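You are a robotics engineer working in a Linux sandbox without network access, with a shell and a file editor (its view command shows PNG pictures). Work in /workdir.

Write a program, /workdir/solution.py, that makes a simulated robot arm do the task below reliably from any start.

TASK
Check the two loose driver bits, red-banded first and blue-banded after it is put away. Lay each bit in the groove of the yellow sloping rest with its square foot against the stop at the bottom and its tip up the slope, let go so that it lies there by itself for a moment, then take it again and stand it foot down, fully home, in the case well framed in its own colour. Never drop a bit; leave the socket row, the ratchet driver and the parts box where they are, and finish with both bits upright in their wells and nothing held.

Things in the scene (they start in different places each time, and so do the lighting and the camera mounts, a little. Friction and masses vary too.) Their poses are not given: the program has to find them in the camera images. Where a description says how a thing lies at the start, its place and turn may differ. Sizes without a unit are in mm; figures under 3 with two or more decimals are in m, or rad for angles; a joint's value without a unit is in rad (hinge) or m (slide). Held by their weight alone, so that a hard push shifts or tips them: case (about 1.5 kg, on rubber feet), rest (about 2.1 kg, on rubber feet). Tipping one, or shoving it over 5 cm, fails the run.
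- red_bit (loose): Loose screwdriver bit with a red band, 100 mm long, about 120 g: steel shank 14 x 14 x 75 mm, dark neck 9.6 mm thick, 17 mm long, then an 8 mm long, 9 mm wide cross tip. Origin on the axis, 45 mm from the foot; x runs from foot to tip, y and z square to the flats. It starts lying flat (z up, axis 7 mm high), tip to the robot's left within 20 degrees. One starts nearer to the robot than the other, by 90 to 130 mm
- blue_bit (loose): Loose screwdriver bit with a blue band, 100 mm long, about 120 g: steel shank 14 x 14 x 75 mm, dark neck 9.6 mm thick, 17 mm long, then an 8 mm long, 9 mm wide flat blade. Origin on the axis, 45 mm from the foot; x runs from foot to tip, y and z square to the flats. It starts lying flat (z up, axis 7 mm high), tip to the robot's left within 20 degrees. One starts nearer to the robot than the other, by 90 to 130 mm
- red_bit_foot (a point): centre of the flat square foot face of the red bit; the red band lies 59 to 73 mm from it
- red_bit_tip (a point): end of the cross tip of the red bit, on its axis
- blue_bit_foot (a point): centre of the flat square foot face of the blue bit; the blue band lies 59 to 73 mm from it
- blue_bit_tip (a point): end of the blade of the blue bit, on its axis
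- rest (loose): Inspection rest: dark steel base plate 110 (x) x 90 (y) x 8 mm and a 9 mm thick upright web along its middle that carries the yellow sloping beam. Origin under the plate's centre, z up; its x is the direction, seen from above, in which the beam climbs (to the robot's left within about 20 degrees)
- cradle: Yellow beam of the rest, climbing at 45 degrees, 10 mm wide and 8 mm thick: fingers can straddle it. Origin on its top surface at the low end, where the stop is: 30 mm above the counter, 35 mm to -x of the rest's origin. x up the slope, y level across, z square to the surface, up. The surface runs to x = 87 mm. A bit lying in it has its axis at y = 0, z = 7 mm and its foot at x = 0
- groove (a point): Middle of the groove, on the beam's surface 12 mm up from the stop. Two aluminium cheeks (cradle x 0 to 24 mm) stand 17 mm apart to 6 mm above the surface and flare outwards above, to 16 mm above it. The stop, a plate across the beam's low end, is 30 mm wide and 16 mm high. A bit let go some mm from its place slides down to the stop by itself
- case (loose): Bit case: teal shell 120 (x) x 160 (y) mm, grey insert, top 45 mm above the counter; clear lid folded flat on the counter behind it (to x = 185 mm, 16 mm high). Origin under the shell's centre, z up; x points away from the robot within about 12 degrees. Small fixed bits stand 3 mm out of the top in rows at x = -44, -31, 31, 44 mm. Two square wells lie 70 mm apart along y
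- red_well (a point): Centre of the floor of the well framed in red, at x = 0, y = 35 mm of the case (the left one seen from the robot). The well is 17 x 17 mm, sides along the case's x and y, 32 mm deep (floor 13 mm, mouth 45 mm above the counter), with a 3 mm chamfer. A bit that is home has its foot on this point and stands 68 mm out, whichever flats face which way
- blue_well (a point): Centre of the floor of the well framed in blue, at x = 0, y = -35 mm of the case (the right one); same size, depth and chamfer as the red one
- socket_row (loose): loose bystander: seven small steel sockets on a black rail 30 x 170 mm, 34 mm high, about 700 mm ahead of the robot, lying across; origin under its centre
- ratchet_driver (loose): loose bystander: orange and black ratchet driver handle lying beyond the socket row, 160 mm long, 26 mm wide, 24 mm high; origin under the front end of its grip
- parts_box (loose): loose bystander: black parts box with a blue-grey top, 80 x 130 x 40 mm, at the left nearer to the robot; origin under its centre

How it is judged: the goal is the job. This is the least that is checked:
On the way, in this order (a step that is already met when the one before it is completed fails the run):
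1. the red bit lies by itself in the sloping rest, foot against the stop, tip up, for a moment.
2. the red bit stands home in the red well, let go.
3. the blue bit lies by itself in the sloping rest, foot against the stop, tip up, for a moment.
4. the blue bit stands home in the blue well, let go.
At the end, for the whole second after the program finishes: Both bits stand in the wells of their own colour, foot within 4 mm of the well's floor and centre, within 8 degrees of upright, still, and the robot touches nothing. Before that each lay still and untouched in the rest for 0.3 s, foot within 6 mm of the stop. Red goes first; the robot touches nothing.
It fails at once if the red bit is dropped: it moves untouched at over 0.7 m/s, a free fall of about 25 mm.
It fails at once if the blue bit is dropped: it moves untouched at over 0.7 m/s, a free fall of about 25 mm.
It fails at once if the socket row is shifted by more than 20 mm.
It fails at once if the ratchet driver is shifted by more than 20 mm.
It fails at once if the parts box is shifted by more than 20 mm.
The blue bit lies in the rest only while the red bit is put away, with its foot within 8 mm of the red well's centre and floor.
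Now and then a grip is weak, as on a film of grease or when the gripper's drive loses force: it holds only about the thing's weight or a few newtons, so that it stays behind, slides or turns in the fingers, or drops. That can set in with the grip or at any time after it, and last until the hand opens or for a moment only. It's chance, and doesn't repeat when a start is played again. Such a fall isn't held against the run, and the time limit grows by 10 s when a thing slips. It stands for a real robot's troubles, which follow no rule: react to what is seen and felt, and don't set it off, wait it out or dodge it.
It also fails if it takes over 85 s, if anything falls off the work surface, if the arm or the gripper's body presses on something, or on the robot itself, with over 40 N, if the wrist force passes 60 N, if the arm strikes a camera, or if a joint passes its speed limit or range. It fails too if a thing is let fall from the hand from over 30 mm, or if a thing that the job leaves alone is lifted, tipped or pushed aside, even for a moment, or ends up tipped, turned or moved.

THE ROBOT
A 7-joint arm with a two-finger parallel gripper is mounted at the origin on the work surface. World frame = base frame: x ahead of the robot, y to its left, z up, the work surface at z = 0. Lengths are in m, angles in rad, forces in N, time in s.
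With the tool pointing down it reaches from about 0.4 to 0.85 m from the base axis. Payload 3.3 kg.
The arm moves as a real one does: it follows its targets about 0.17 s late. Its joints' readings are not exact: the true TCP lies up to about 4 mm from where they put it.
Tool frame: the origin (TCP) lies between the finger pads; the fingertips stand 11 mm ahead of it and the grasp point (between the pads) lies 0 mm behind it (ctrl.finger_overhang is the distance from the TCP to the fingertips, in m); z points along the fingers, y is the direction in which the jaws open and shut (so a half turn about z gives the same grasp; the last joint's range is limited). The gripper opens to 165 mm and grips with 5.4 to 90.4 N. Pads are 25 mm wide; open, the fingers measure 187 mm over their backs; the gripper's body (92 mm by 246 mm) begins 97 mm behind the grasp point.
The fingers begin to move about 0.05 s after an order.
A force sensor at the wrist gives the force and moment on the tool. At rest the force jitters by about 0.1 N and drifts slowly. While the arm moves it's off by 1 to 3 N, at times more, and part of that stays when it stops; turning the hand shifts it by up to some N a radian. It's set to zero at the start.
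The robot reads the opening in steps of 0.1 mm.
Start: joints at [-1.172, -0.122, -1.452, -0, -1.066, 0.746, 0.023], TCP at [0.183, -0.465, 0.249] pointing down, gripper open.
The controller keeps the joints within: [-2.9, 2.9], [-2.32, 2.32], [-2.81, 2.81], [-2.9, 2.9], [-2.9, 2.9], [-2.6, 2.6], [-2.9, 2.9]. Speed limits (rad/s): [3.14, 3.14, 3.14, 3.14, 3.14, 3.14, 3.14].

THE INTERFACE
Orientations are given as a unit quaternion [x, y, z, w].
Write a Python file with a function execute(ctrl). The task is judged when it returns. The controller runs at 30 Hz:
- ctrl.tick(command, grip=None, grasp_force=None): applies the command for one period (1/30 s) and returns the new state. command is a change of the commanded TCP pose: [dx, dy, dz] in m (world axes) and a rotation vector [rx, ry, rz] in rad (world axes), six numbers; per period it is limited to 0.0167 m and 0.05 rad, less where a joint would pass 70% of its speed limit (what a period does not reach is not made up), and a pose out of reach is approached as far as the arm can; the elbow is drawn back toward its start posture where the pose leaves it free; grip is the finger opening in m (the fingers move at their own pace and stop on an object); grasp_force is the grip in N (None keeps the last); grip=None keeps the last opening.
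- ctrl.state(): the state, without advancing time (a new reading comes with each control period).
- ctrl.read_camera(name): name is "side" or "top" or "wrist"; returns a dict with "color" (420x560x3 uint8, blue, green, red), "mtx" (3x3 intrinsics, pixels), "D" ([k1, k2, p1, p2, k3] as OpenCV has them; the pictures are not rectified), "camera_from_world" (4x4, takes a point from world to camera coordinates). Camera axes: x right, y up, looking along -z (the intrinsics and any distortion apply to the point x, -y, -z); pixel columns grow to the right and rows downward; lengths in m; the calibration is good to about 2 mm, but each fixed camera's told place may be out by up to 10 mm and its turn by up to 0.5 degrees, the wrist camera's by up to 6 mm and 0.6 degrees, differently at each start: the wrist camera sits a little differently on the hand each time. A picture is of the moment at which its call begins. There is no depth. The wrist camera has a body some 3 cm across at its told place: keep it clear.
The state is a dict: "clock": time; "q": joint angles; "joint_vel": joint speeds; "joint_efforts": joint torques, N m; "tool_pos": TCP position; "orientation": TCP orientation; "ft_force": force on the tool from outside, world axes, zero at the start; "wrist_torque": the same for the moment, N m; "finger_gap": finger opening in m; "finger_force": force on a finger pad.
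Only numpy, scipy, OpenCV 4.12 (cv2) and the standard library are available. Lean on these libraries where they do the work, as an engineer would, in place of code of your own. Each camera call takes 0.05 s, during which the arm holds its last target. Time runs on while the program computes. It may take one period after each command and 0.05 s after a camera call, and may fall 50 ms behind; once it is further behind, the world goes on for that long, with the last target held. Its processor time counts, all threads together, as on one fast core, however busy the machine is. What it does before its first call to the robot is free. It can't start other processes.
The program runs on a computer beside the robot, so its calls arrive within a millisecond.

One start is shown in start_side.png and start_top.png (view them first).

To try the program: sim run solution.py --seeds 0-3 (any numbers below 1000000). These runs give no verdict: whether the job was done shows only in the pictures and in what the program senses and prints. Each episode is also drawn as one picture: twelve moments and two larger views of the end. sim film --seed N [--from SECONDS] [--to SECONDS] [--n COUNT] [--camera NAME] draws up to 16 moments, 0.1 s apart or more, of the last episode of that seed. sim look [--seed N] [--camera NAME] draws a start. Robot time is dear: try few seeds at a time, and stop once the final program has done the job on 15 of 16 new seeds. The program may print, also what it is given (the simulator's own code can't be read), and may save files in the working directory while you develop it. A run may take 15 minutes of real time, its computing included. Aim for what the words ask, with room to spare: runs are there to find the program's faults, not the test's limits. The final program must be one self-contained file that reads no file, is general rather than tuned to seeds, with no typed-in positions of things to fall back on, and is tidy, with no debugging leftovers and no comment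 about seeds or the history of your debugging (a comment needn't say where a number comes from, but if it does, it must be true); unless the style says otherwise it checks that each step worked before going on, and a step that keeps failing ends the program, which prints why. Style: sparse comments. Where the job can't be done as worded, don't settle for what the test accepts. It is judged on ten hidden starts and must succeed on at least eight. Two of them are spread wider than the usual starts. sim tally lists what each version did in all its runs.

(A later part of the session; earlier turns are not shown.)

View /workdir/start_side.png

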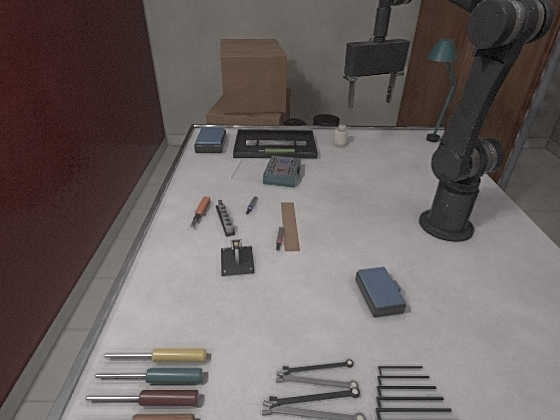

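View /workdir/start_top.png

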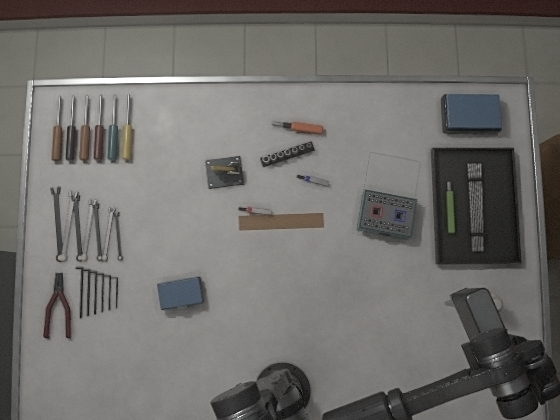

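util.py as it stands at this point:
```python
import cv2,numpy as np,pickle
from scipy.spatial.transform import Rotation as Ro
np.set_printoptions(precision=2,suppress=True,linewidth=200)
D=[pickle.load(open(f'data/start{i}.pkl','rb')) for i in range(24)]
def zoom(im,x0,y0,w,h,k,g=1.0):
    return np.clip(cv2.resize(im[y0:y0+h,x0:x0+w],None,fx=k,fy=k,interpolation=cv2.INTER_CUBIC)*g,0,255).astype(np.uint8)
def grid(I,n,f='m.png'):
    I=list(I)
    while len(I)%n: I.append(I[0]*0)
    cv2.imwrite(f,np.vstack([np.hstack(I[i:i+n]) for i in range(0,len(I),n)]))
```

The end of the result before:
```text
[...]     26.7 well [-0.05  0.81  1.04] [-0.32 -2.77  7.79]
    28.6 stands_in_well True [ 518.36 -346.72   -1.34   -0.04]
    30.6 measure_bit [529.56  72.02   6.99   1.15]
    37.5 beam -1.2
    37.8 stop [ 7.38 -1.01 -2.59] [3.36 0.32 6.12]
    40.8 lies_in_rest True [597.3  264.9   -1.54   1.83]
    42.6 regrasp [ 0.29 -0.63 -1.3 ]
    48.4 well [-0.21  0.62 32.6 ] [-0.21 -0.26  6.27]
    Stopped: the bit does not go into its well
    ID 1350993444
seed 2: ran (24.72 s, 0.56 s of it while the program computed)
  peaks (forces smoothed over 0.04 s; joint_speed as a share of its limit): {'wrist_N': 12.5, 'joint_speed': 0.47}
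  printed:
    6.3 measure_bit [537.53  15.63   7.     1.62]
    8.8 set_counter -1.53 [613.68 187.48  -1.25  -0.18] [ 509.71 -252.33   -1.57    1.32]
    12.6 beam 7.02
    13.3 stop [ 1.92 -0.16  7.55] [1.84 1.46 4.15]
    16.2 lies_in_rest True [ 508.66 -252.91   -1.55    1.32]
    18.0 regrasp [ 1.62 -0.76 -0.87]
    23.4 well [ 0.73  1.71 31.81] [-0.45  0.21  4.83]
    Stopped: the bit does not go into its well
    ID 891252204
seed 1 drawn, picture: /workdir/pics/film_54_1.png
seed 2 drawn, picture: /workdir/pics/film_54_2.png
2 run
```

View /workdir/pics/film_54_1.png

```bash
cd /workdir; cat > show.py <<'E'
from util import *
import sys
sh,L=pickle.load(open(f'data/run{sys.argv[1]}.pkl','rb'));a,b=float(sys.argv[2]),float(sys.argv[3]);k=int(sys.argv[4]) if len(sys.argv)>4 else 1
for s,c,g,f in L[::k]:
    if a<=s['clock']<=b: print('%.2f'%s['clock'],s['tool_pos']*1e3,'cmd',c[:3]*1e3,'F',s['ft_force'],'M',s['wrist_torque'],'gap %.1f ff %.1f'%(s['finger_gap']*1e3,s['finger_force']))
E
python3 show.py 1 13.7 15.3; python3 show.py 2 11.5 13.5 2;python3 show.py 2 17 24 5; sim film --seed 2 --from 8 --to 24.7 --n 16 --camera wrist
```

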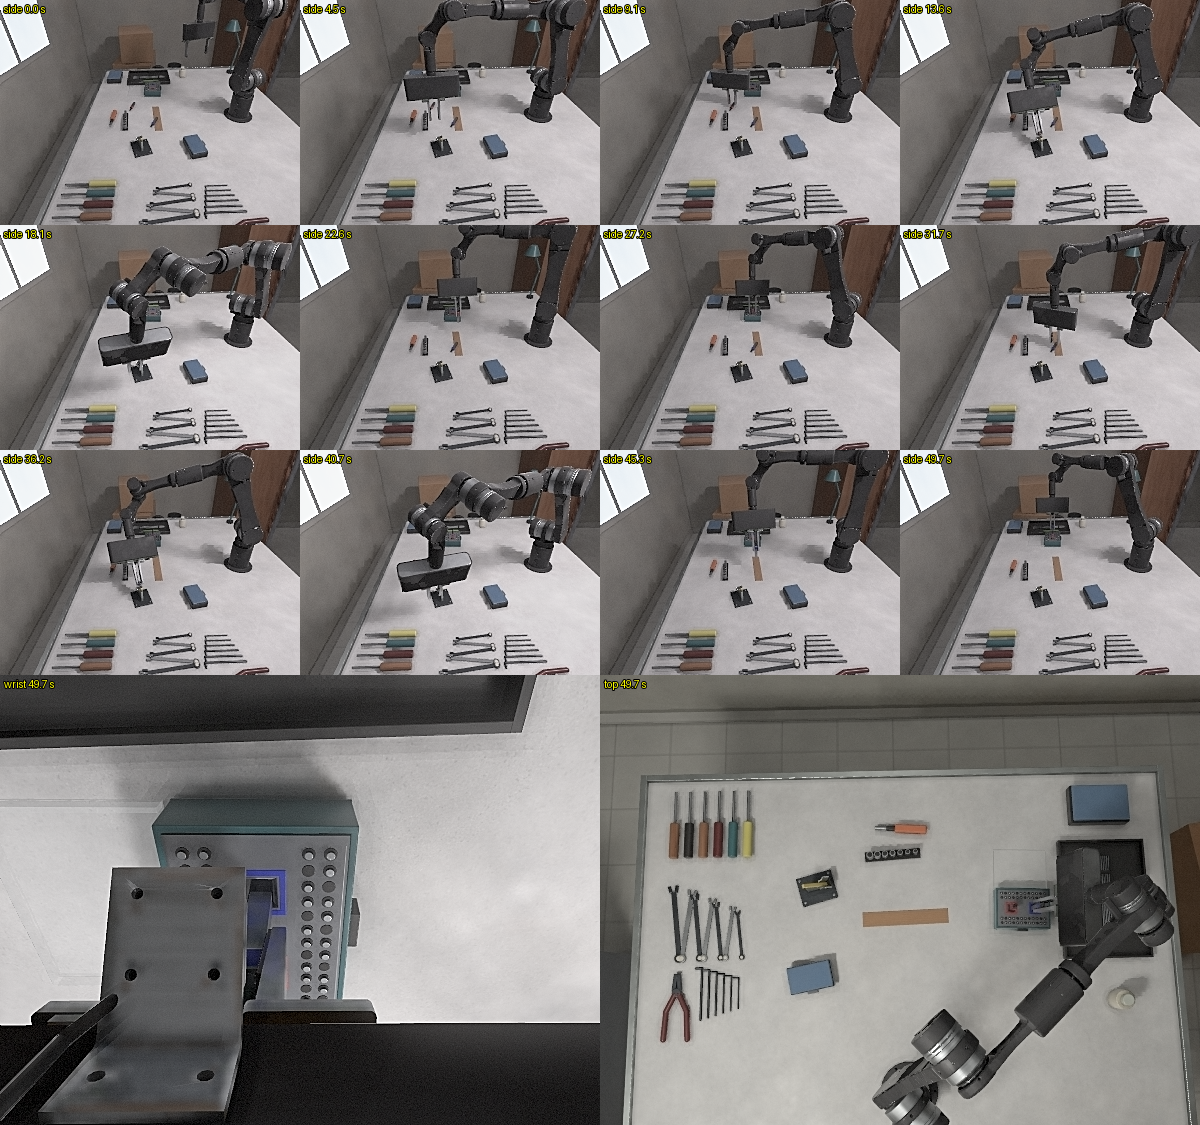

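```text
13.70 [603.59 245.65  87.99] cmd [-0.11  0.4  -0.42] F [-0.01 -0.65 -3.58] M [-1.33 -0.36  0.  ] gap 13.7 ff 50.0
13.73 [603.58 245.77  87.81] cmd [-0.11  0.4  -0.42] F [ 0.06 -0.56 -3.31] M [-1.34 -0.34  0.  ] gap 13.7 ff 50.0
13.77 [603.54 245.89  87.53] cmd [-0.11  0.4  -0.42] F [ 0.29 -0.56 -3.41] M [-1.33 -0.34 -0.01] gap 13.7 ff 50.0
13.80 [603.48 246.03  87.18] cmd [-0.11  0.4  -0.42] F [ 0.2  -0.75 -3.48] M [-1.32 -0.36  0.  ] gap 13.7 ff 50.0
13.83 [603.4  246.2   86.79] cmd [-0.11  0.4  -0.42] F [ 0.43 -0.84 -3.7 ] M [-1.34 -0.35 -0.01] gap 13.7 ff 50.0
13.87 [603.33 246.37  86.36] cmd [-0.11  0.4  -0.42] F [ 0.37 -0.44 -3.64] M [-1.36 -0.34 -0.  ] gap 13.7 ff 50.0
13.90 [603.23 246.62  85.88] cmd [-0.11  0.4  -0.42] F [ 0.18 -1.4  -3.72] M [-1.42 -0.35  0.02] gap 13.7 ff 50.0
13.93 [603.07 247.16  85.42] cmd [-0.11  0.4  -0.42] F [ 0.08 -0.57 -3.57] M [-1.35 -0.35  0.  ] gap 13.7 ff 50.0
13.97 [602.8  247.77  85.  ] cmd [-0.11  0.4  -0.42] F [-0.21 -0.5  -3.66] M [-1.32 -0.37 -0.  ] gap 13.7 ff 50.0
14.00 [602.54 248.37  84.57] cmd [-0.11  0.4  -0.42] F [ 0.11 -0.74 -3.42] M [-1.34 -0.34  0.  ] gap 13.7 ff 50.0
14.03 [602.32 248.96  84.13] cmd [-0.11  0.4  -0.42] F [ 0.12 -0.56 -3.62] M [-1.33 -0.36  0.  ] gap 13.7 ff 50.0
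14.07 [602.14 249.52  83.69] cmd [-0.11  0.4  -0.42] F [-0.06 -0.9  -3.22] M [-1.35 -0.36  0.01] gap 13.7 ff 50.0
14.10 [601.95 250.06  83.24] cmd [-0.11  0.4  -0.42] F [-0.17 -0.43 -3.32] M [-1.34 -0.36  0.01] gap 13.7 ff 50.0
14.13 [601.78 250.58  82.8 ] cmd [-0.11  0.4  -0.42] F [-0.06 -0.59 -3.55] M [-1.32 -0.34 -0.  ] gap 13.7 ff 50.0
14.17 [601.62 251.09  82.37] cmd [-0.11  0.4  -0.42] F [ 0.36 -0.76 -2.9 ] M [-1.34 -0.35  0.01] gap 13.7 ff 50.0
14.20 [601.47 251.59  81.94] cmd [-0.11  0.4  -0.42] F [ 0.31 -0.6  -3.17] M [-1.34 -0.34 -0.01] gap 13.7 ff 50.0
14.23 [601.33 252.06  81.51] cmd [-0.11  0.4  -0.42] F [ 0.06 -0.73 -3.1 ] M [-1.35 -0.37  0.01] gap 13.7 ff 50.0
14.27 [601.19 252.53  81.08] cmd [-0.11  0.4  -0.42] F [ 0.07 -0.84 -3.37] M [-1.33 -0.35 -0.02] gap 13.7 ff 50.0
14.30 [601.06 252.99  80.66] cmd [-0.11  0.4  -0.42] F [ 0.08 -0.67 -3.44] M [-1.35 -0.34 -0.  ] gap 13.7 ff 50.0
14.33 [600.93 253.42  80.23] cmd [-0.11  0.4  -0.42] F [-0.11 -0.96 -3.41] M [-1.34 -0.34 -0.02] gap 13.7 ff 50.0
14.37 [600.82 253.83  79.82] cmd [-0.11  0.4  -0.42] F [-0.17 -0.72 -3.47] M [-1.34 -0.37 -0.01] gap 13.7 ff 50.0
14.40 [600.71 254.23  79.39] cmd [-0.11  0.4  -0.42] F [-0.04 -0.6  -3.33] M [-1.32 -0.36  0.  ] gap 13.7 ff 50.0
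14.43 [600.6  254.64  78.97] cmd [-0.11  0.4  -0.42] F [-0.03 -0.56 -3.75] M [-1.34 -0.36  0.01] gap 13.7 ff 50.0
14.47 [600.49 255.03  78.55] cmd [-0.11  0.4  -0.42] F [-0.2  -0.25 -3.71] M [-1.33 -0.38 -0.  ] gap 13.7 ff 50.0
14.50 [600.52 255.41  78.15] cmd [-0.11  0.4  -0.42] F [ 0.24 -0.37 -3.75] M [-1.33 -0.37 -0.04] gap 13.7 ff 50.0
14.53 [600.45 255.65  77.9 ] cmd [-0.11  0.4  -0.42] F [-0.04 -2.58 -0.77] M [-1.35 -0.27  0.06] gap 13.7 ff 50.0
14.57 [600.58 255.78  77.73] cmd [-0.11  0.4  -0.42] F [-0.68 -2.   -1.58] M [-1.29 -0.31  0.01] gap 13.7 ff 50.0
14.60 [600.76 256.23  77.2 ] cmd [-0.12  0.4  -0.42] F [ 1.12 -0.46 -3.69] M [-1.34 -0.41 -0.06] gap 13.7 ff 50.0
14.63 [600.54 256.75  76.64] cmd [-0.1   0.4  -0.42] F [ 0.8  -0.58 -3.54] M [-1.31 -0.46 -0.11] gap 13.7 ff 50.0
14.67 [600.41 257.22  76.13] cmd [-0.11  0.4  -0.42] F [ 0.93 -0.65 -3.27] M [-1.32 -0.47 -0.11] gap 13.7 ff 50.0
14.70 [600.29 257.67  75.67] cmd [-0.11  0.4  -0.42] F [ 1.26 -0.6  -3.31] M [-1.31 -0.52 -0.12] gap 13.7 ff 50.0
14.73 [600.18 258.11  75.23] cmd [-0.1   0.41 -0.42] F [ 0.71 -0.49 -3.22] M [-1.3  -0.52 -0.14] gap 13.7 ff 50.0
14.77 [600.07 258.54  74.82] cmd [-0.11  0.4  -0.42] F [ 1.24 -0.55 -3.31] M [-1.32 -0.52 -0.14] gap 13.7 ff 50.0
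14.80 [599.97 258.95  74.4 ] cmd [-0.1   0.41 -0.42] F [ 1.16 -0.67 -3.31] M [-1.3  -0.56 -0.15] gap 13.7 ff 50.0
14.83 [599.86 259.36  74.  ] cmd [-0.11  0.4  -0.42] F [ 1.23 -0.66 -3.11] M [-1.3  -0.56 -0.18] gap 13.7 ff 50.0
14.87 [599.83 259.5   73.86] cmd [-0.1   0.41 -0.42] F [ 0.91 -4.2   0.17] M [-1.26 -0.37 -0.01] gap 13.7 ff 50.0
14.90 [599.82 259.54  73.82] cmd [ 0.43 -1.61  1.66] F [ 1.14 -6.61  3.75] M [-1.14 -0.23  0.13] gap 13.7 ff 50.0
14.93 [599.82 259.54  73.82] cmd [-0.04  0.14  0.14] F [ 0.87 -7.14  4.66] M [-1.11 -0.15  0.17] gap 13.7 ff 50.0
14.97 [599.82 259.54  73.82] cmd [0. 0. 0.] F [ 0.96 -7.28  4.41] M [-1.13 -0.14  0.17] gap 13.7 ff 50.0
15.00 [599.82 259.54  73.82] cmd [0. 0. 0.] F [ 1.06 -7.34  4.48] M [-1.12 -0.16  0.18] gap 13.7 ff 50.0
15.03 [599.81 259.55  73.82] cmd [0. 0. 0.] F [ 0.95 -7.34  4.61] M [-1.14 -0.16  0.18] gap 13.7 ff 50.0
15.07 [599.82 259.54  73.82] cmd [0. 0. 0.] F [ 0.97 -7.2   4.59] M [-1.14 -0.16  0.18] gap 13.7 ff 50.0
15.10 [599.78 259.62  73.76] cmd [0. 0. 0.] F [ 0.39 -3.02  0.22] M [-1.07 -0.28  0.01] gap 14.8 ff 0.0
15.13 [599.4  260.15  73.48] cmd [0. 0. 0.] F [-0.04 -0.72 -2.49] M [-1.12 -0.31 -0.  ] gap 19.4 ff 0.0
15.17 [599.08 260.63  73.4 ] cmd [0. 0. 0.] F [-0.28 -0.79 -2.19] M [-1.11 -0.29 -0.  ] gap 25.9 ff 0.0
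15.20 [598.87 261.11  73.42] cmd [0. 0. 0.] F [-0.03 -0.89 -2.29] M [-1.07 -0.29  0.01] gap 30.0 ff 0.0
15.23 [598.69 261.55  73.4 ] cmd [0. 0. 0.] F [-0.04 -0.54 -2.07] M [-1.09 -0.31 -0.01] gap 32.0 ff 0.0
15.27 [598.47 261.97  73.39] cmd [0. 0. 0.] F [-0.27 -0.33 -2.02] M [-1.09 -0.26 -0.  ] gap 33.1 ff 0.0
15.30 [598.3  262.37  73.38] cmd [0. 0. 0.] F [-0.16 -0.43 -2.42] M [-1.09 -0.28 -0.01] gap 33.6 ff 0.0
11.51 [ 505.8  -271.32   92.39] cmd [0. 0. 0.] F [-0.42 -0.4  -2.2 ] M [-1.28  0.34 -0.02] gap 13.7 ff 50.0
11.57 [ 505.73 -271.29   90.91] cmd [0. 0. 0.] F [-0.13 -0.69 -1.85] M [-1.26  0.33  0.  ] gap 13.7 ff 50.0
11.64 [ 505.68 -271.31   90.25] cmd [ 0.1   0.4  -0.42] F [-0.39 -0.14 -1.74] M [-1.25  0.32 -0.02] gap 13.7 ff 50.0
11.71 [ 505.66 -271.31   89.81] cmd [ 0.1   0.4  -0.42] F [-0.21 -0.57 -1.28] M [-1.23  0.29 -0.02] gap 13.7 ff 50.0
11.78 [ 505.59 -271.15   89.18] cmd [ 0.1   0.4  -0.42] F [-0.22 -0.4  -1.18] M [-1.22  0.3  -0.01] gap 13.7 ff 50.0
11.84 [ 505.45 -270.84   88.33] cmd [ 0.1   0.4  -0.42] F [-0.11 -0.67 -1.41] M [-1.22  0.3   0.  ] gap 13.7 ff 50.0
11.91 [ 505.31 -270.45   87.35] cmd [ 0.1   0.4  -0.42] F [-0.16 -0.36 -1.33] M [-1.23  0.32 -0.01] gap 13.7 ff 50.0
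11.97 [ 505.26 -269.85   86.32] cmd [ 0.1   0.4  -0.42] F [ 0.01 -0.5  -1.13] M [-1.24  0.33 -0.01] gap 13.7 ff 50.0
12.04 [ 505.34 -269.02   85.29] cmd [ 0.1   0.4  -0.42] F [-0.35 -0.76 -1.51] M [-1.22  0.32 -0.01] gap 13.7 ff 50.0
12.11 [ 505.48 -268.08   84.27] cmd [ 0.1   0.4  -0.42] F [-0.35 -0.47 -1.77] M [-1.23  0.29 -0.03] gap 13.7 ff 50.0
12.18 [ 505.65 -267.1    83.24] cmd [ 0.1   0.4  -0.42] F [-0.15 -0.31 -1.72] M [-1.24  0.31 -0.01] gap 13.7 ff 50.0
12.24 [ 505.82 -266.12   82.22] cmd [ 0.1   0.4  -0.42] F [ 0.05 -0.79 -1.75] M [-1.24  0.31  0.  ] gap 13.7 ff 50.0
12.31 [ 505.99 -265.15   81.2 ] cmd [ 0.1   0.4  -0.42] F [-0.08 -0.65 -1.54] M [-1.22  0.33 -0.01] gap 13.7 ff 50.0
12.38 [ 506.15 -264.21   80.19] cmd [ 0.1   0.4  -0.42] F [-0.3  -0.34 -1.55] M [-1.23  0.31 -0.02] gap 13.7 ff 50.0
12.44 [ 506.54 -263.58   79.16] cmd [ 0.1   0.4  -0.42] F [ 0.46 -1.37 -0.78] M [-1.25  0.21 -0.14] gap 13.7 ff 50.0
12.51 [ 507.01 -263.17   78.36] cmd [ 0.1   0.4  -0.42] F [ 0.83 -2.11 -0.57] M [-1.29  0.13 -0.18] gap 13.7 ff 50.0
12.57 [ 507.18 -262.83   78.05] cmd [-0.4  -1.58  1.63] F [-0.95 -4.37  2.52] M [-1.4   0.34 -0.01] gap 13.7 ff 50.0
12.64 [ 507.24 -262.79   78.04] cmd [-0.14 -0.52 -0.29] F [-1.74 -4.55  2.05] M [-1.49  0.45  0.04] gap 13.7 ff 50.0
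12.71 [ 507.25 -262.78   78.03] cmd [-0.13 -0.51 -0.3 ] F [-1.29 -4.57  2.02] M [-1.5   0.42  0.02] gap 13.7 ff 50.0
12.78 [ 507.24 -262.8    78.04] cmd [-0.13 -0.51 -0.3 ] F [-1.05 -3.91  1.74] M [-1.44  0.38  0.01] gap 13.7 ff 50.0
12.84 [ 507.17 -262.95   78.03] cmd [-0.13 -0.49 -0.32] F [-0.47 -2.01  2.42] M [-1.    0.27 -0.02] gap 13.7 ff 50.0
12.91 [ 507.17 -263.22   77.99] cmd [-0.11 -0.47 -0.34] F [-0.09 -0.8   2.59] M [-0.78  0.14 -0.06] gap 13.7 ff 50.0
12.97 [ 507.07 -263.97   77.41] cmd [-0.11 -0.45 -0.36] F [-0.52 -1.22  1.16] M [-0.97  0.25 -0.02] gap 13.7 ff 50.0
13.04 [ 506.88 -264.79   76.67] cmd [-0.11 -0.43 -0.39] F [-0.26 -0.82  0.78] M [-1.02  0.27 -0.03] gap 13.7 ff 50.0
13.11 [ 506.53 -265.82   75.76] cmd [-0.1  -0.43 -0.39] F [ 0.51 -0.82  0.05] M [-1.07  0.18 -0.09] gap 13.7 ff 50.0
13.18 [ 506.14 -266.91   74.72] cmd [-0.1  -0.41 -0.41] F [ 0.35 -0.56 -0.77] M [-1.14  0.16 -0.12] gap 13.7 ff 50.0
13.24 [ 505.91 -267.98   73.65] cmd [-0.1  -0.4  -0.41] F [ 0.25 -0.76 -1.89] M [-0.99  0.07 -0.16] gap 13.7 ff 50.0
13.31 [ 505.92 -267.92   73.55] cmd [1.   3.94 4.06] F [-0.03 -0.24  2.39] M [-0.67  0.11 -0.05] gap 13.7 ff 50.0
13.38 [ 506.05 -267.86   73.49] cmd [0. 0. 0.] F [-0.2  -1.36  2.15] M [-0.89  0.21 -0.03] gap 13.7 ff 50.0
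13.44 [ 505.97 -267.94   73.59] cmd [0. 0. 0.] F [-0.24  0.24 -0.16] M [-0.86  0.22 -0.01] gap 13.7 ff 50.0
17.06 [ 512.29 -242.5   102.62] cmd [-0.38 -1.48 -3.68] F [0.34 0.07 0.78] M [ 0.55 -0.15 -0.  ] gap 34.0 ff 0.0
17.23 [ 508.78 -250.58   79.54] cmd [0. 0. 0.] F [-0.58 -0.14 -1.3 ] M [ 0.58 -0.14 -0.01] gap 34.0 ff 0.0
17.39 [ 508.95 -252.43   73.82] cmd [0. 0. 0.] F [-0.32 -0.13  0.21] M [ 0.59 -0.16  0.01] gap 34.0 ff 0.0
17.56 [ 509.22 -252.51   73.08] cmd [0. 0. 0.] F [-0.16 -0.15  0.43] M [ 0.59 -0.14 -0.01] gap 21.4 ff 0.0
17.73 [ 509.55 -252.46   72.9 ] cmd [0. 0. 0.] F [ 0.13 -0.57  0.33] M [ 0.55 -0.29  0.05] gap 15.1 ff 50.0
17.89 [ 509.57 -252.43   72.83] cmd [0. 0. 0.] F [ 0.12 -0.24  1.25] M [ 0.42 -0.24  0.06] gap 15.1 ff 50.0
18.06 [ 509.58 -252.41   72.8 ] cmd [-0.12 -0.47  0.9 ] F [-0.08 -0.18  2.11] M [ 0.36 -0.21  0.06] gap 15.1 ff 50.0
18.23 [ 509.29 -252.65   72.98] cmd [-0.31 -1.23  2.36] F [2.5  2.26 0.18] M [ 1.15 -0.75  0.21] gap 15.1 ff 50.0
18.39 [ 505.61 -257.88   81.01] cmd [-0.05 -0.21  0.39] F [-0.45 -0.7  -1.1 ] M [ 0.68 -0.15 -0.02] gap 15.1 ff 50.0
18.56 [ 504.64 -263.48   88.72] cmd [0. 0. 1.] F [-0.37 -0.51 -1.01] M [ 0.6  -0.14 -0.01] gap 15.1 ff 50.0
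18.73 [ 505.73 -260.6    92.62] cmd [0.   0.   2.15] F [ 0.3   0.69 -1.19] M [ 0.65 -0.14 -0.02] gap 15.1 ff 50.0
18.89 [ 504.79 -260.43  100.72] cmd [0.   0.   2.71] F [ 0.21  0.29 -1.86] M [ 0.42 -0.11  0.  ] gap 15.1 ff 50.0
19.06 [ 502.81 -260.16  114.39] cmd [0.   0.   2.52] F [-1.17 -0.29 -0.83] M [ 0.06  0.   -0.02] gap 15.1 ff 50.0
19.23 [ 504.2  -263.04  127.46] cmd [0.   0.   1.62] F [ 0.45 -0.77 -0.15] M [-0.27 -0.01 -0.02] gap 15.1 ff 50.0
19.39 [ 502.18 -265.82  136.98] cmd [-5.08  0.    0.28] F [ 0.85 -0.91 -1.63] M [-0.56  0.02 -0.06] gap 15.1 ff 50.0
19.56 [ 487.14 -267.36  141.78] cmd [-5.98  0.02  0.  ] F [ 1.32 -1.59 -1.76] M [-0.71  0.04 -0.06] gap 15.1 ff 50.0
19.73 [ 460.29 -263.19  142.68] cmd [0.37 3.64 0.  ] F [-1.76 -2.07 -0.95] M [-0.71  0.31  0.03] gap 15.1 ff 50.0
19.89 [ 451.3  -249.71  142.53] cmd [1.69 7.2  0.  ] F [-2.46 -1.62 -1.53] M [-0.78  0.27  0.03] gap 15.1 ff 50.0
20.06 [ 457.12 -219.01  142.36] cmd [ 2.39 10.19  0.  ] F [-0.88 -1.38 -0.81] M [-0.74  0.19 -0.  ] gap 15.1 ff 50.0
20.23 [ 468.03 -173.27  142.43] cmd [ 2.9  12.37  0.  ] F [ 0.39 -0.81 -1.99] M [-0.72  0.17 -0.02] gap 15.1 ff 50.0
20.39 [ 481.92 -115.58  142.53] cmd [ 3.18 13.56  0.  ] F [ 0.07 -0.66 -1.99] M [-0.71  0.16 -0.02] gap 15.1 ff 50.0
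20.56 [496.45 -49.78 142.51] cmd [ 3.21 13.68  0.  ] F [-0.43 -0.38 -1.26] M [-0.66  0.17 -0.02] gap 15.1 ff 50.0
20.73 [512.17  17.98 142.46] cmd [ 2.98 12.7   0.  ] F [ 0.55  0.39 -1.53] M [-0.66  0.12 -0.01] gap 15.1 ff 50.0
20.89 [525.21  85.02 142.13] cmd [ 2.51 10.72  0.  ] F [-0.37 -1.28 -1.96] M [-0.64  0.11 -0.  ] gap 15.1 ff 50.0
21.06 [535.7  142.6  141.88] cmd [1.85 7.88 0.  ] F [-0.01  1.06 -0.41] M [-0.58  0.08 -0.01] gap 15.1 ff 50.0
21.23 [545.22 186.89 141.91] cmd [1.04 4.42 0.  ] F [-1.8   1.57 -1.04] M [-0.56  0.09 -0.01] gap 15.1 ff 50.0
21.39 [552.82 214.98 141.88] cmd [5.37 0.61 0.  ] F [-1.95  0.95 -1.68] M [-0.55  0.26  0.04] gap 15.1 ff 50.0
21.56 [575.9  224.24 142.5 ] cmd [5.88 0.   0.  ] F [-1.09 -0.08 -1.48] M [-0.63  0.17  0.01] gap 15.1 ff 50.0
21.73 [603.83 225.79 142.09] cmd [ 0.3   0.   -3.21] F [ 0.36 -0.4  -0.12] M [-0.61  0.   -0.06] gap 15.1 ff 50.0
21.89 [616.74 223.77 133.22] cmd [ 0.    0.   -0.71] F [ 0.12 -2.27 -1.15] M [-0.79  0.16 -0.01] gap 15.1 ff 50.0
22.06 [620.2  223.52 125.63] cmd [0. 0. 0.] F [ 0.25 -0.73 -1.59] M [-0.69  0.11 -0.01] gap 15.1 ff 50.0
22.23 [620.65 223.5  123.64] cmd [ 0.    0.   -0.72] F [-0.13 -0.45 -1.13] M [-0.68  0.12 -0.01] gap 15.1 ff 50.0
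22.39 [620.75 223.64 121.79] cmd [ 0.    0.   -0.72] F [ 0.04 -0.7  -0.73] M [-0.66  0.14 -0.01] gap 15.1 ff 50.0
22.56 [620.51 223.62 118.07] cmd [ 0.    0.   -0.72] F [-0.2  -0.67 -1.25] M [-0.67  0.13 -0.01] gap 15.1 ff 50.0
22.73 [620.49 223.61 114.33] cmd [ 0.    0.   -0.72] F [-0.5  -0.32 -0.9 ] M [-0.67  0.13 -0.03] gap 15.1 ff 50.0
22.89 [620.47 223.72 110.71] cmd [ 0.    0.   -0.72] F [-0.64 -0.86 -0.96] M [-0.69  0.11 -0.02] gap 15.1 ff 50.0
23.06 [620.41 223.94 107.09] cmd [ 0.    0.   -0.72] F [-0.48 -0.66 -1.11] M [-0.66  0.13  0.01] gap 15.1 ff 50.0
23.23 [620.37 224.07 103.47] cmd [ 0.    0.   -0.72] F [-0.01 -0.56 -0.88] M [-0.67  0.11  0.01] gap 15.1 ff 50.0
23.39 [620.58 224.33 100.31] cmd [ 0.    0.   -0.72] F [-0.75 -0.45  3.61] M [-0.4   0.24  0.01] gap 15.1 ff 50.0
picture: /workdir/pics/part_0_2.png
```

View /workdir/pics/part_0_2.png

```bash
cd /workdir; python3 -c "
from util import *
I=[]
for k in (1,2):
    sh,L=pickle.load(open(f'data/run{k}.pkl','rb'));print([(n,round(s['clock'],1)) for n,x,s in sh])
    I+=[zoom(x['color'],240,20,200,220,3,1.2) for n,x,s in sh[5:]]
grid(I,3)"; python3 show.py 1 41.5 43.5 3;python3 show.py 1 18.8 20.5 3; python3 show.py 1 24.5 27 2
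```

View /workdir/m.png

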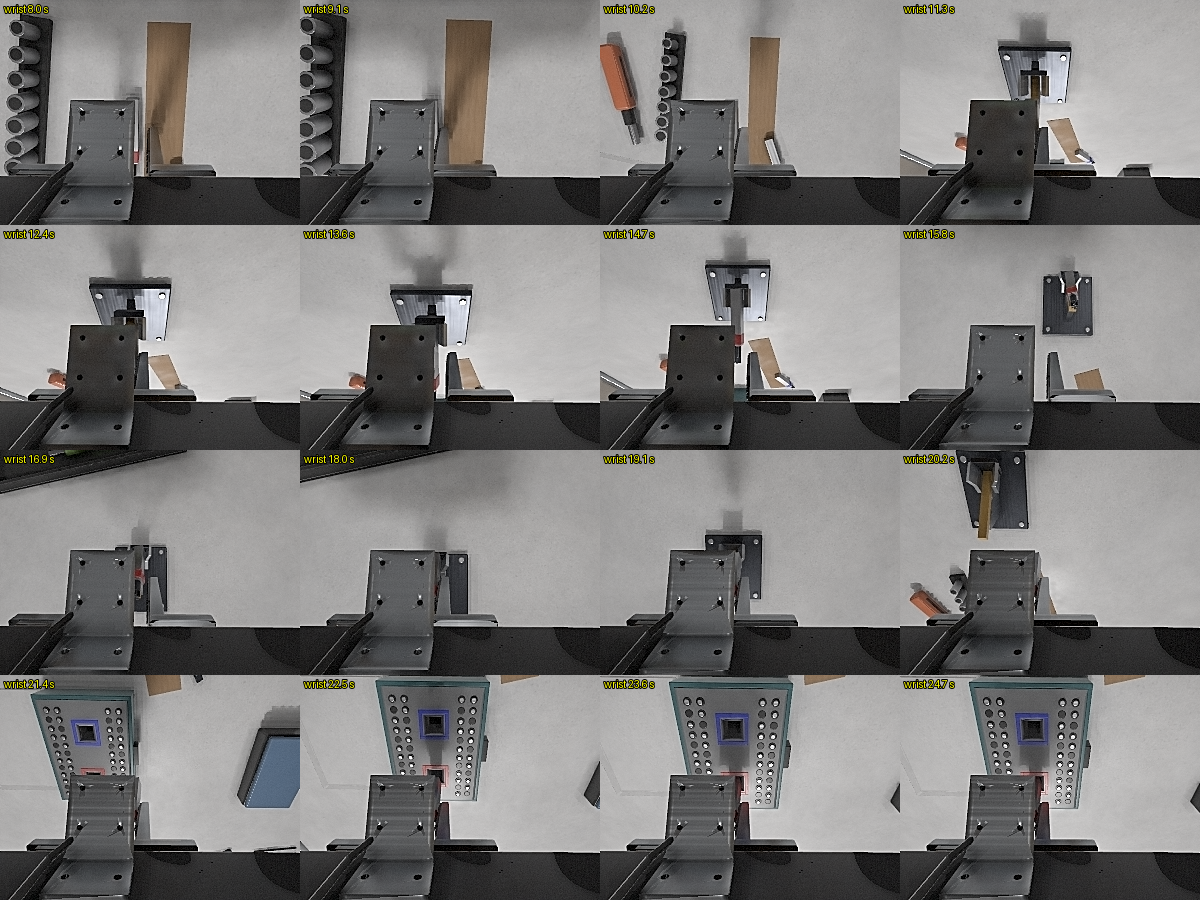

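```text
[('wrist', 0.0), ('top', 0.1), ('wrist', 2.5), ('wrist', 5.4), ('wrist', 7.2), ('wrist', 17.8), ('wrist', 28.5), ('wrist', 30.4), ('wrist', 40.7)]
[('wrist', 0.0), ('top', 0.1), ('wrist', 2.4), ('wrist', 4.7), ('wrist', 6.0), ('wrist', 16.1)]
41.56 [595.88 284.66 116.64] cmd [ 0.65 -2.41 -6.04] F [-0.7  -0.33  3.02] M [ 0.55  0.19 -0.01] gap 34.0 ff 0.0
41.66 [595.96 275.49  99.  ] cmd [ 0.38 -1.43 -3.57] F [-0.36  0.92 -1.46] M [ 0.59  0.16 -0.  ] gap 34.0 ff 0.0
41.76 [596.89 268.77  84.4 ] cmd [ 0.01 -0.04 -0.09] F [-0.59  0.08 -0.04] M [0.59 0.15 0.  ] gap 34.0 ff 0.0
41.86 [597.57 265.53  76.49] cmd [0. 0. 0.] F [-0.75 -0.29  0.16] M [0.59 0.17 0.01] gap 34.0 ff 0.0
41.96 [597.99 265.01  73.68] cmd [0. 0. 0.] F [-0.37  0.67  0.82] M [0.61 0.16 0.01] gap 34.0 ff 0.0
42.06 [598.08 265.06  72.69] cmd [0. 0. 0.] F [-0.38  0.85  1.03] M [0.6  0.18 0.01] gap 34.0 ff 0.0
42.16 [598.01 264.97  72.11] cmd [0. 0. 0.] F [-0.35  0.55  0.99] M [ 0.61  0.18 -0.  ] gap 21.4 ff 0.0
42.26 [597.94 264.94  71.94] cmd [0. 0. 0.] F [-0.7   0.57  2.72] M [ 0.44  0.26 -0.04] gap 13.9 ff 15.0
42.36 [597.94 264.94  71.91] cmd [0. 0. 0.] F [-0.84  0.76  3.35] M [ 0.36  0.23 -0.07] gap 13.7 ff 50.0
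42.46 [597.94 264.95  71.88] cmd [0. 0. 0.] F [-1.14  0.53  4.62] M [ 0.24  0.31 -0.1 ] gap 13.8 ff 38.2
42.56 [597.9  265.07  71.68] cmd [0. 0. 0.] F [-1.56  0.54  4.5 ] M [ 0.26  0.35 -0.14] gap 13.8 ff 38.1
42.66 [597.85 265.23  71.42] cmd [ 0.13 -0.47  0.9 ] F [-1.08  0.82  4.36] M [ 0.24  0.26 -0.12] gap 13.8 ff 38.1
42.76 [597.78 265.21  71.4 ] cmd [ 0.31 -1.13  2.18] F [-0.08  0.96  3.98] M [0.44 0.08 0.01] gap 13.8 ff 38.1
42.86 [596.98 264.69  71.87] cmd [ 0.31 -1.15  2.21] F [-1.36  2.04 -2.44] M [ 1.05 -0.02  0.12] gap 13.8 ff 38.1
42.96 [597.88 261.36  76.09] cmd [ 0.14 -0.51  0.98] F [ 2.21  1.53 -2.08] M [ 1.14 -0.34  0.28] gap 13.7 ff 50.1
43.06 [598.08 257.05  82.5 ] cmd [0.   0.   0.15] F [-0.97 -0.13  0.17] M [ 0.65  0.23 -0.01] gap 13.7 ff 50.0
43.16 [598.93 253.87  86.44] cmd [0. 0. 1.] F [ 0.09  0.12 -0.18] M [0.64 0.12 0.02] gap 13.7 ff 50.0
43.26 [598.51 255.5   89.48] cmd [0.   0.   1.75] F [-1.24  2.79 -1.92] M [0.9  0.3  0.01] gap 13.7 ff 50.0
43.36 [599.04 256.13  94.27] cmd [0.   0.   2.32] F [-0.78  1.35 -0.06] M [0.63 0.18 0.01] gap 13.7 ff 50.0
43.46 [598.72 255.78  99.53] cmd [0.   0.   2.66] F [-1.52  1.48 -1.05] M [ 0.5   0.15 -0.01] gap 13.7 ff 50.0
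18.82 [596.82 268.98  84.81] cmd [ 0.02 -0.06 -0.14] F [-0.37 -0.32 -0.34] M [0.6  0.18 0.02] gap 34.0 ff 0.0
18.92 [597.51 265.64  76.68] cmd [0. 0. 0.] F [-0.38 -0.   -0.08] M [0.6  0.16 0.01] gap 34.0 ff 0.0
19.02 [597.9  265.08  73.73] cmd [0. 0. 0.] F [-0.34  0.53  0.47] M [0.59 0.17 0.  ] gap 34.0 ff 0.0
19.12 [598.01 265.14  72.71] cmd [0. 0. 0.] F [-0.54  0.63  0.51] M [0.59 0.17 0.01] gap 34.0 ff 0.0
19.22 [597.94 265.03  72.12] cmd [0. 0. 0.] F [-0.23  0.46  0.82] M [0.59 0.19 0.  ] gap 21.4 ff 0.0
19.32 [597.84 264.99  71.96] cmd [0. 0. 0.] F [-0.66  0.33  2.39] M [ 0.4   0.31 -0.08] gap 13.9 ff 15.0
19.42 [597.86 264.99  71.94] cmd [0. 0. 0.] F [-0.92  0.44  3.35] M [ 0.33  0.28 -0.07] gap 13.7 ff 50.0
19.52 [597.85 265.    71.93] cmd [0. 0. 0.] F [-1.08  0.29  4.58] M [ 0.24  0.31 -0.1 ] gap 13.7 ff 50.0
19.62 [597.85 265.    71.91] cmd [0. 0. 0.] F [-1.33  0.45  5.58] M [ 0.11  0.29 -0.13] gap 13.7 ff 50.0
19.72 [597.85 265.    71.91] cmd [ 0.13 -0.47  0.9 ] F [-1.31  0.49  6.23] M [ 0.08  0.25 -0.11] gap 13.7 ff 50.0
19.82 [597.85 265.    71.91] cmd [ 0.31 -1.13  2.18] F [-1.09  0.62  6.6 ] M [ 0.09  0.26 -0.14] gap 13.7 ff 50.0
19.92 [597.35 264.68  72.26] cmd [ 0.31 -1.15  2.21] F [-0.02  0.5  -1.4 ] M [ 0.76  0.21 -0.02] gap 13.7 ff 50.0
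20.02 [597.74 261.99  75.88] cmd [ 0.14 -0.51  0.98] F [ 1.4   1.93 -2.63] M [ 1.1  -0.24  0.24] gap 13.7 ff 50.0
20.12 [597.4  257.66  81.99] cmd [0.   0.   0.15] F [-1.56  0.73 -0.32] M [ 0.66  0.29 -0.03] gap 13.7 ff 50.0
20.22 [598.8  254.99  86.12] cmd [0. 0. 1.] F [ 0.11  0.9  -0.55] M [0.68 0.12 0.02] gap 13.7 ff 50.0
20.32 [598.66 255.67  89.29] cmd [0.   0.   1.75] F [-0.94  1.39 -2.21] M [ 0.79  0.25 -0.02] gap 13.7 ff 50.0
20.42 [599.33 256.19  94.23] cmd [0.   0.   2.32] F [ 0.01  1.92 -1.62] M [0.67 0.17 0.02] gap 13.7 ff 50.0
24.52 [ 519.65 -309.78  114.63] cmd [ 0.    0.   -0.72] F [-0.42 -0.55 -2.73] M [-0.73  0.02  0.01] gap 13.7 ff 50.0
24.58 [ 519.62 -309.8   113.13] cmd [ 0.    0.   -0.72] F [-0.64 -0.67 -2.54] M [-0.72  0.03  0.01] gap 13.7 ff 50.0
24.65 [ 519.6  -309.81  111.65] cmd [ 0.    0.   -0.72] F [-0.78 -0.33 -2.62] M [-0.74  0.02 -0.  ] gap 13.7 ff 50.0
24.72 [ 519.59 -309.83  110.19] cmd [ 0.    0.   -0.72] F [-0.68 -0.43 -2.4 ] M [-0.75  0.01  0.  ] gap 13.7 ff 50.0
24.78 [ 519.57 -309.86  108.73] cmd [ 0.    0.   -0.72] F [-0.56 -0.41 -2.73] M [-0.72  0.03  0.  ] gap 13.7 ff 50.0
24.85 [ 519.55 -309.88  107.28] cmd [ 0.    0.   -0.72] F [-0.44 -0.97 -2.09] M [-0.74  0.02  0.03] gap 13.7 ff 50.0
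24.92 [ 519.55 -309.91  105.83] cmd [ 0.    0.   -0.72] F [-0.79 -0.65 -2.41] M [-0.72  0.03  0.01] gap 13.7 ff 50.0
24.98 [ 519.54 -309.93  104.39] cmd [ 0.    0.   -0.72] F [-0.6  -0.89 -2.71] M [-0.75  0.01  0.01] gap 13.7 ff 50.0
25.05 [ 519.53 -309.96  102.94] cmd [ 0.    0.   -0.72] F [-0.84 -0.83 -2.32] M [-0.74  0.01 -0.  ] gap 13.7 ff 50.0
25.12 [ 519.51 -309.98  101.49] cmd [ 0.    0.   -0.72] F [-0.5  -0.93 -2.08] M [-0.74  0.02 -0.  ] gap 13.7 ff 50.0
25.18 [ 519.5  -310.01  100.04] cmd [ 0.    0.   -0.72] F [-0.58 -0.67 -2.32] M [-0.72  0.03  0.  ] gap 13.7 ff 50.0
25.25 [ 519.5  -310.03   98.6 ] cmd [ 0.    0.   -0.72] F [-0.65 -0.75 -2.17] M [-0.74  0.03  0.02] gap 13.7 ff 50.0
25.32 [ 519.48 -310.05   97.15] cmd [ 0.    0.   -0.72] F [-0.49 -0.77 -2.08] M [-0.74  0.03  0.03] gap 13.7 ff 50.0
25.38 [ 519.46 -310.08   95.7 ] cmd [ 0.    0.   -0.72] F [-0.89 -0.64 -2.43] M [-0.74  0.03 -0.01] gap 13.7 ff 50.0
25.45 [ 519.45 -310.1    94.25] cmd [ 0.    0.   -0.72] F [-0.73 -1.04 -2.37] M [-0.73  0.03 -0.  ] gap 13.7 ff 50.0
25.52 [ 519.44 -310.12   92.79] cmd [ 0.    0.   -0.72] F [-0.89 -0.72 -2.74] M [-0.72  0.02  0.02] gap 13.7 ff 50.0
25.58 [ 519.43 -310.14   91.34] cmd [ 0.    0.   -0.72] F [-0.73 -0.67 -2.36] M [-0.73  0.02  0.01] gap 13.7 ff 50.0
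25.65 [ 519.41 -310.16   89.89] cmd [ 0.    0.   -0.72] F [-0.76 -0.76 -2.45] M [-0.73  0.03  0.01] gap 13.7 ff 50.0
25.72 [ 519.4  -310.19   88.44] cmd [ 0.    0.   -0.72] F [-0.64 -0.88 -2.63] M [-0.73  0.02  0.01] gap 13.7 ff 50.0
25.78 [ 519.38 -310.21   86.99] cmd [ 0.    0.   -0.72] F [-0.84 -0.73 -2.36] M [-0.75  0.03  0.01] gap 13.7 ff 50.0
25.85 [ 519.38 -310.23   85.55] cmd [ 0.    0.   -0.72] F [-0.27 -0.54 -2.26] M [-0.73  0.03  0.  ] gap 13.7 ff 50.0
25.92 [ 519.36 -310.25   84.09] cmd [ 0.    0.   -0.72] F [-0.59 -0.74 -2.38] M [-0.74  0.03  0.03] gap 13.7 ff 50.0
25.98 [ 519.35 -310.27   82.64] cmd [ 0.    0.   -0.72] F [-0.86 -0.7  -2.42] M [-0.75  0.02  0.  ] gap 13.7 ff 50.0
26.05 [ 519.36 -310.24   81.19] cmd [ 0.    0.   -0.72] F [-0.21 -0.98 -2.1 ] M [-0.73  0.02  0.01] gap 13.7 ff 50.0
26.12 [ 519.4  -310.17   79.74] cmd [ 0.    0.   -0.72] F [-0.66 -1.04 -2.55] M [-0.75  0.01  0.  ] gap 13.7 ff 50.0
26.18 [ 519.45 -310.1    78.29] cmd [ 0.    0.   -0.72] F [-0.7  -0.77 -2.45] M [-0.74  0.03 -0.01] gap 13.7 ff 50.0
26.25 [ 519.49 -310.05   76.85] cmd [ 0.    0.   -0.72] F [-0.34 -0.93 -2.62] M [-0.74  0.02 -0.01] gap 13.7 ff 50.0
26.32 [ 519.51 -310.01   75.39] cmd [ 0.    0.   -0.72] F [-0.36 -0.77 -2.39] M [-0.73  0.03  0.01] gap 13.7 ff 50.0
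26.38 [ 519.53 -309.97   73.95] cmd [ 0.    0.   -0.72] F [-1.   -0.77 -2.34] M [-0.75  0.    0.01] gap 13.7 ff 50.0
26.45 [ 519.54 -309.95   72.49] cmd [ 0.    0.   -0.72] F [-1.   -0.88 -2.48] M [-0.74  0.    0.01] gap 13.7 ff 50.0
26.52 [ 519.55 -309.95   71.05] cmd [ 0.    0.   -0.72] F [-0.5  -0.78 -2.4 ] M [-0.73  0.02  0.01] gap 13.7 ff 50.0
26.58 [ 519.55 -309.94   69.6 ] cmd [ 0.    0.   -0.72] F [-0.69 -0.7  -2.52] M [-0.74  0.04  0.  ] gap 13.7 ff 50.0
26.65 [ 519.54 -309.9    68.19] cmd [ 0.    0.   -0.72] F [-1.12 -3.47  5.06] M [-0.34  0.01 -0.  ] gap 13.7 ff 50.0
26.72 [ 519.51 -310.02   68.17] cmd [0. 0. 0.] F [-0.67 -0.13  5.8 ] M [ 0.13 -0.06 -0.01] gap 13.7 ff 50.0
26.78 [ 519.54 -309.97   68.17] cmd [0. 0. 0.] F [-0.99 -0.7   5.87] M [0.01 0.06 0.04] gap 13.7 ff 50.0
26.85 [ 519.57 -310.05   68.08] cmd [0. 0. 0.] F [-1.49 -0.4   1.25] M [-0.51  0.07  0.02] gap 14.6 ff 0.0
26.92 [ 519.7  -310.19   67.54] cmd [0. 0. 0.] F [-0.91 -0.71 -0.82] M [-0.6   0.05  0.01] gap 25.9 ff 0.0
26.98 [ 519.74 -310.23   67.51] cmd [0. 0. 0.] F [-0.77 -0.79 -0.71] M [-0.62  0.05 -0.01] gap 32.0 ff 0.0
```

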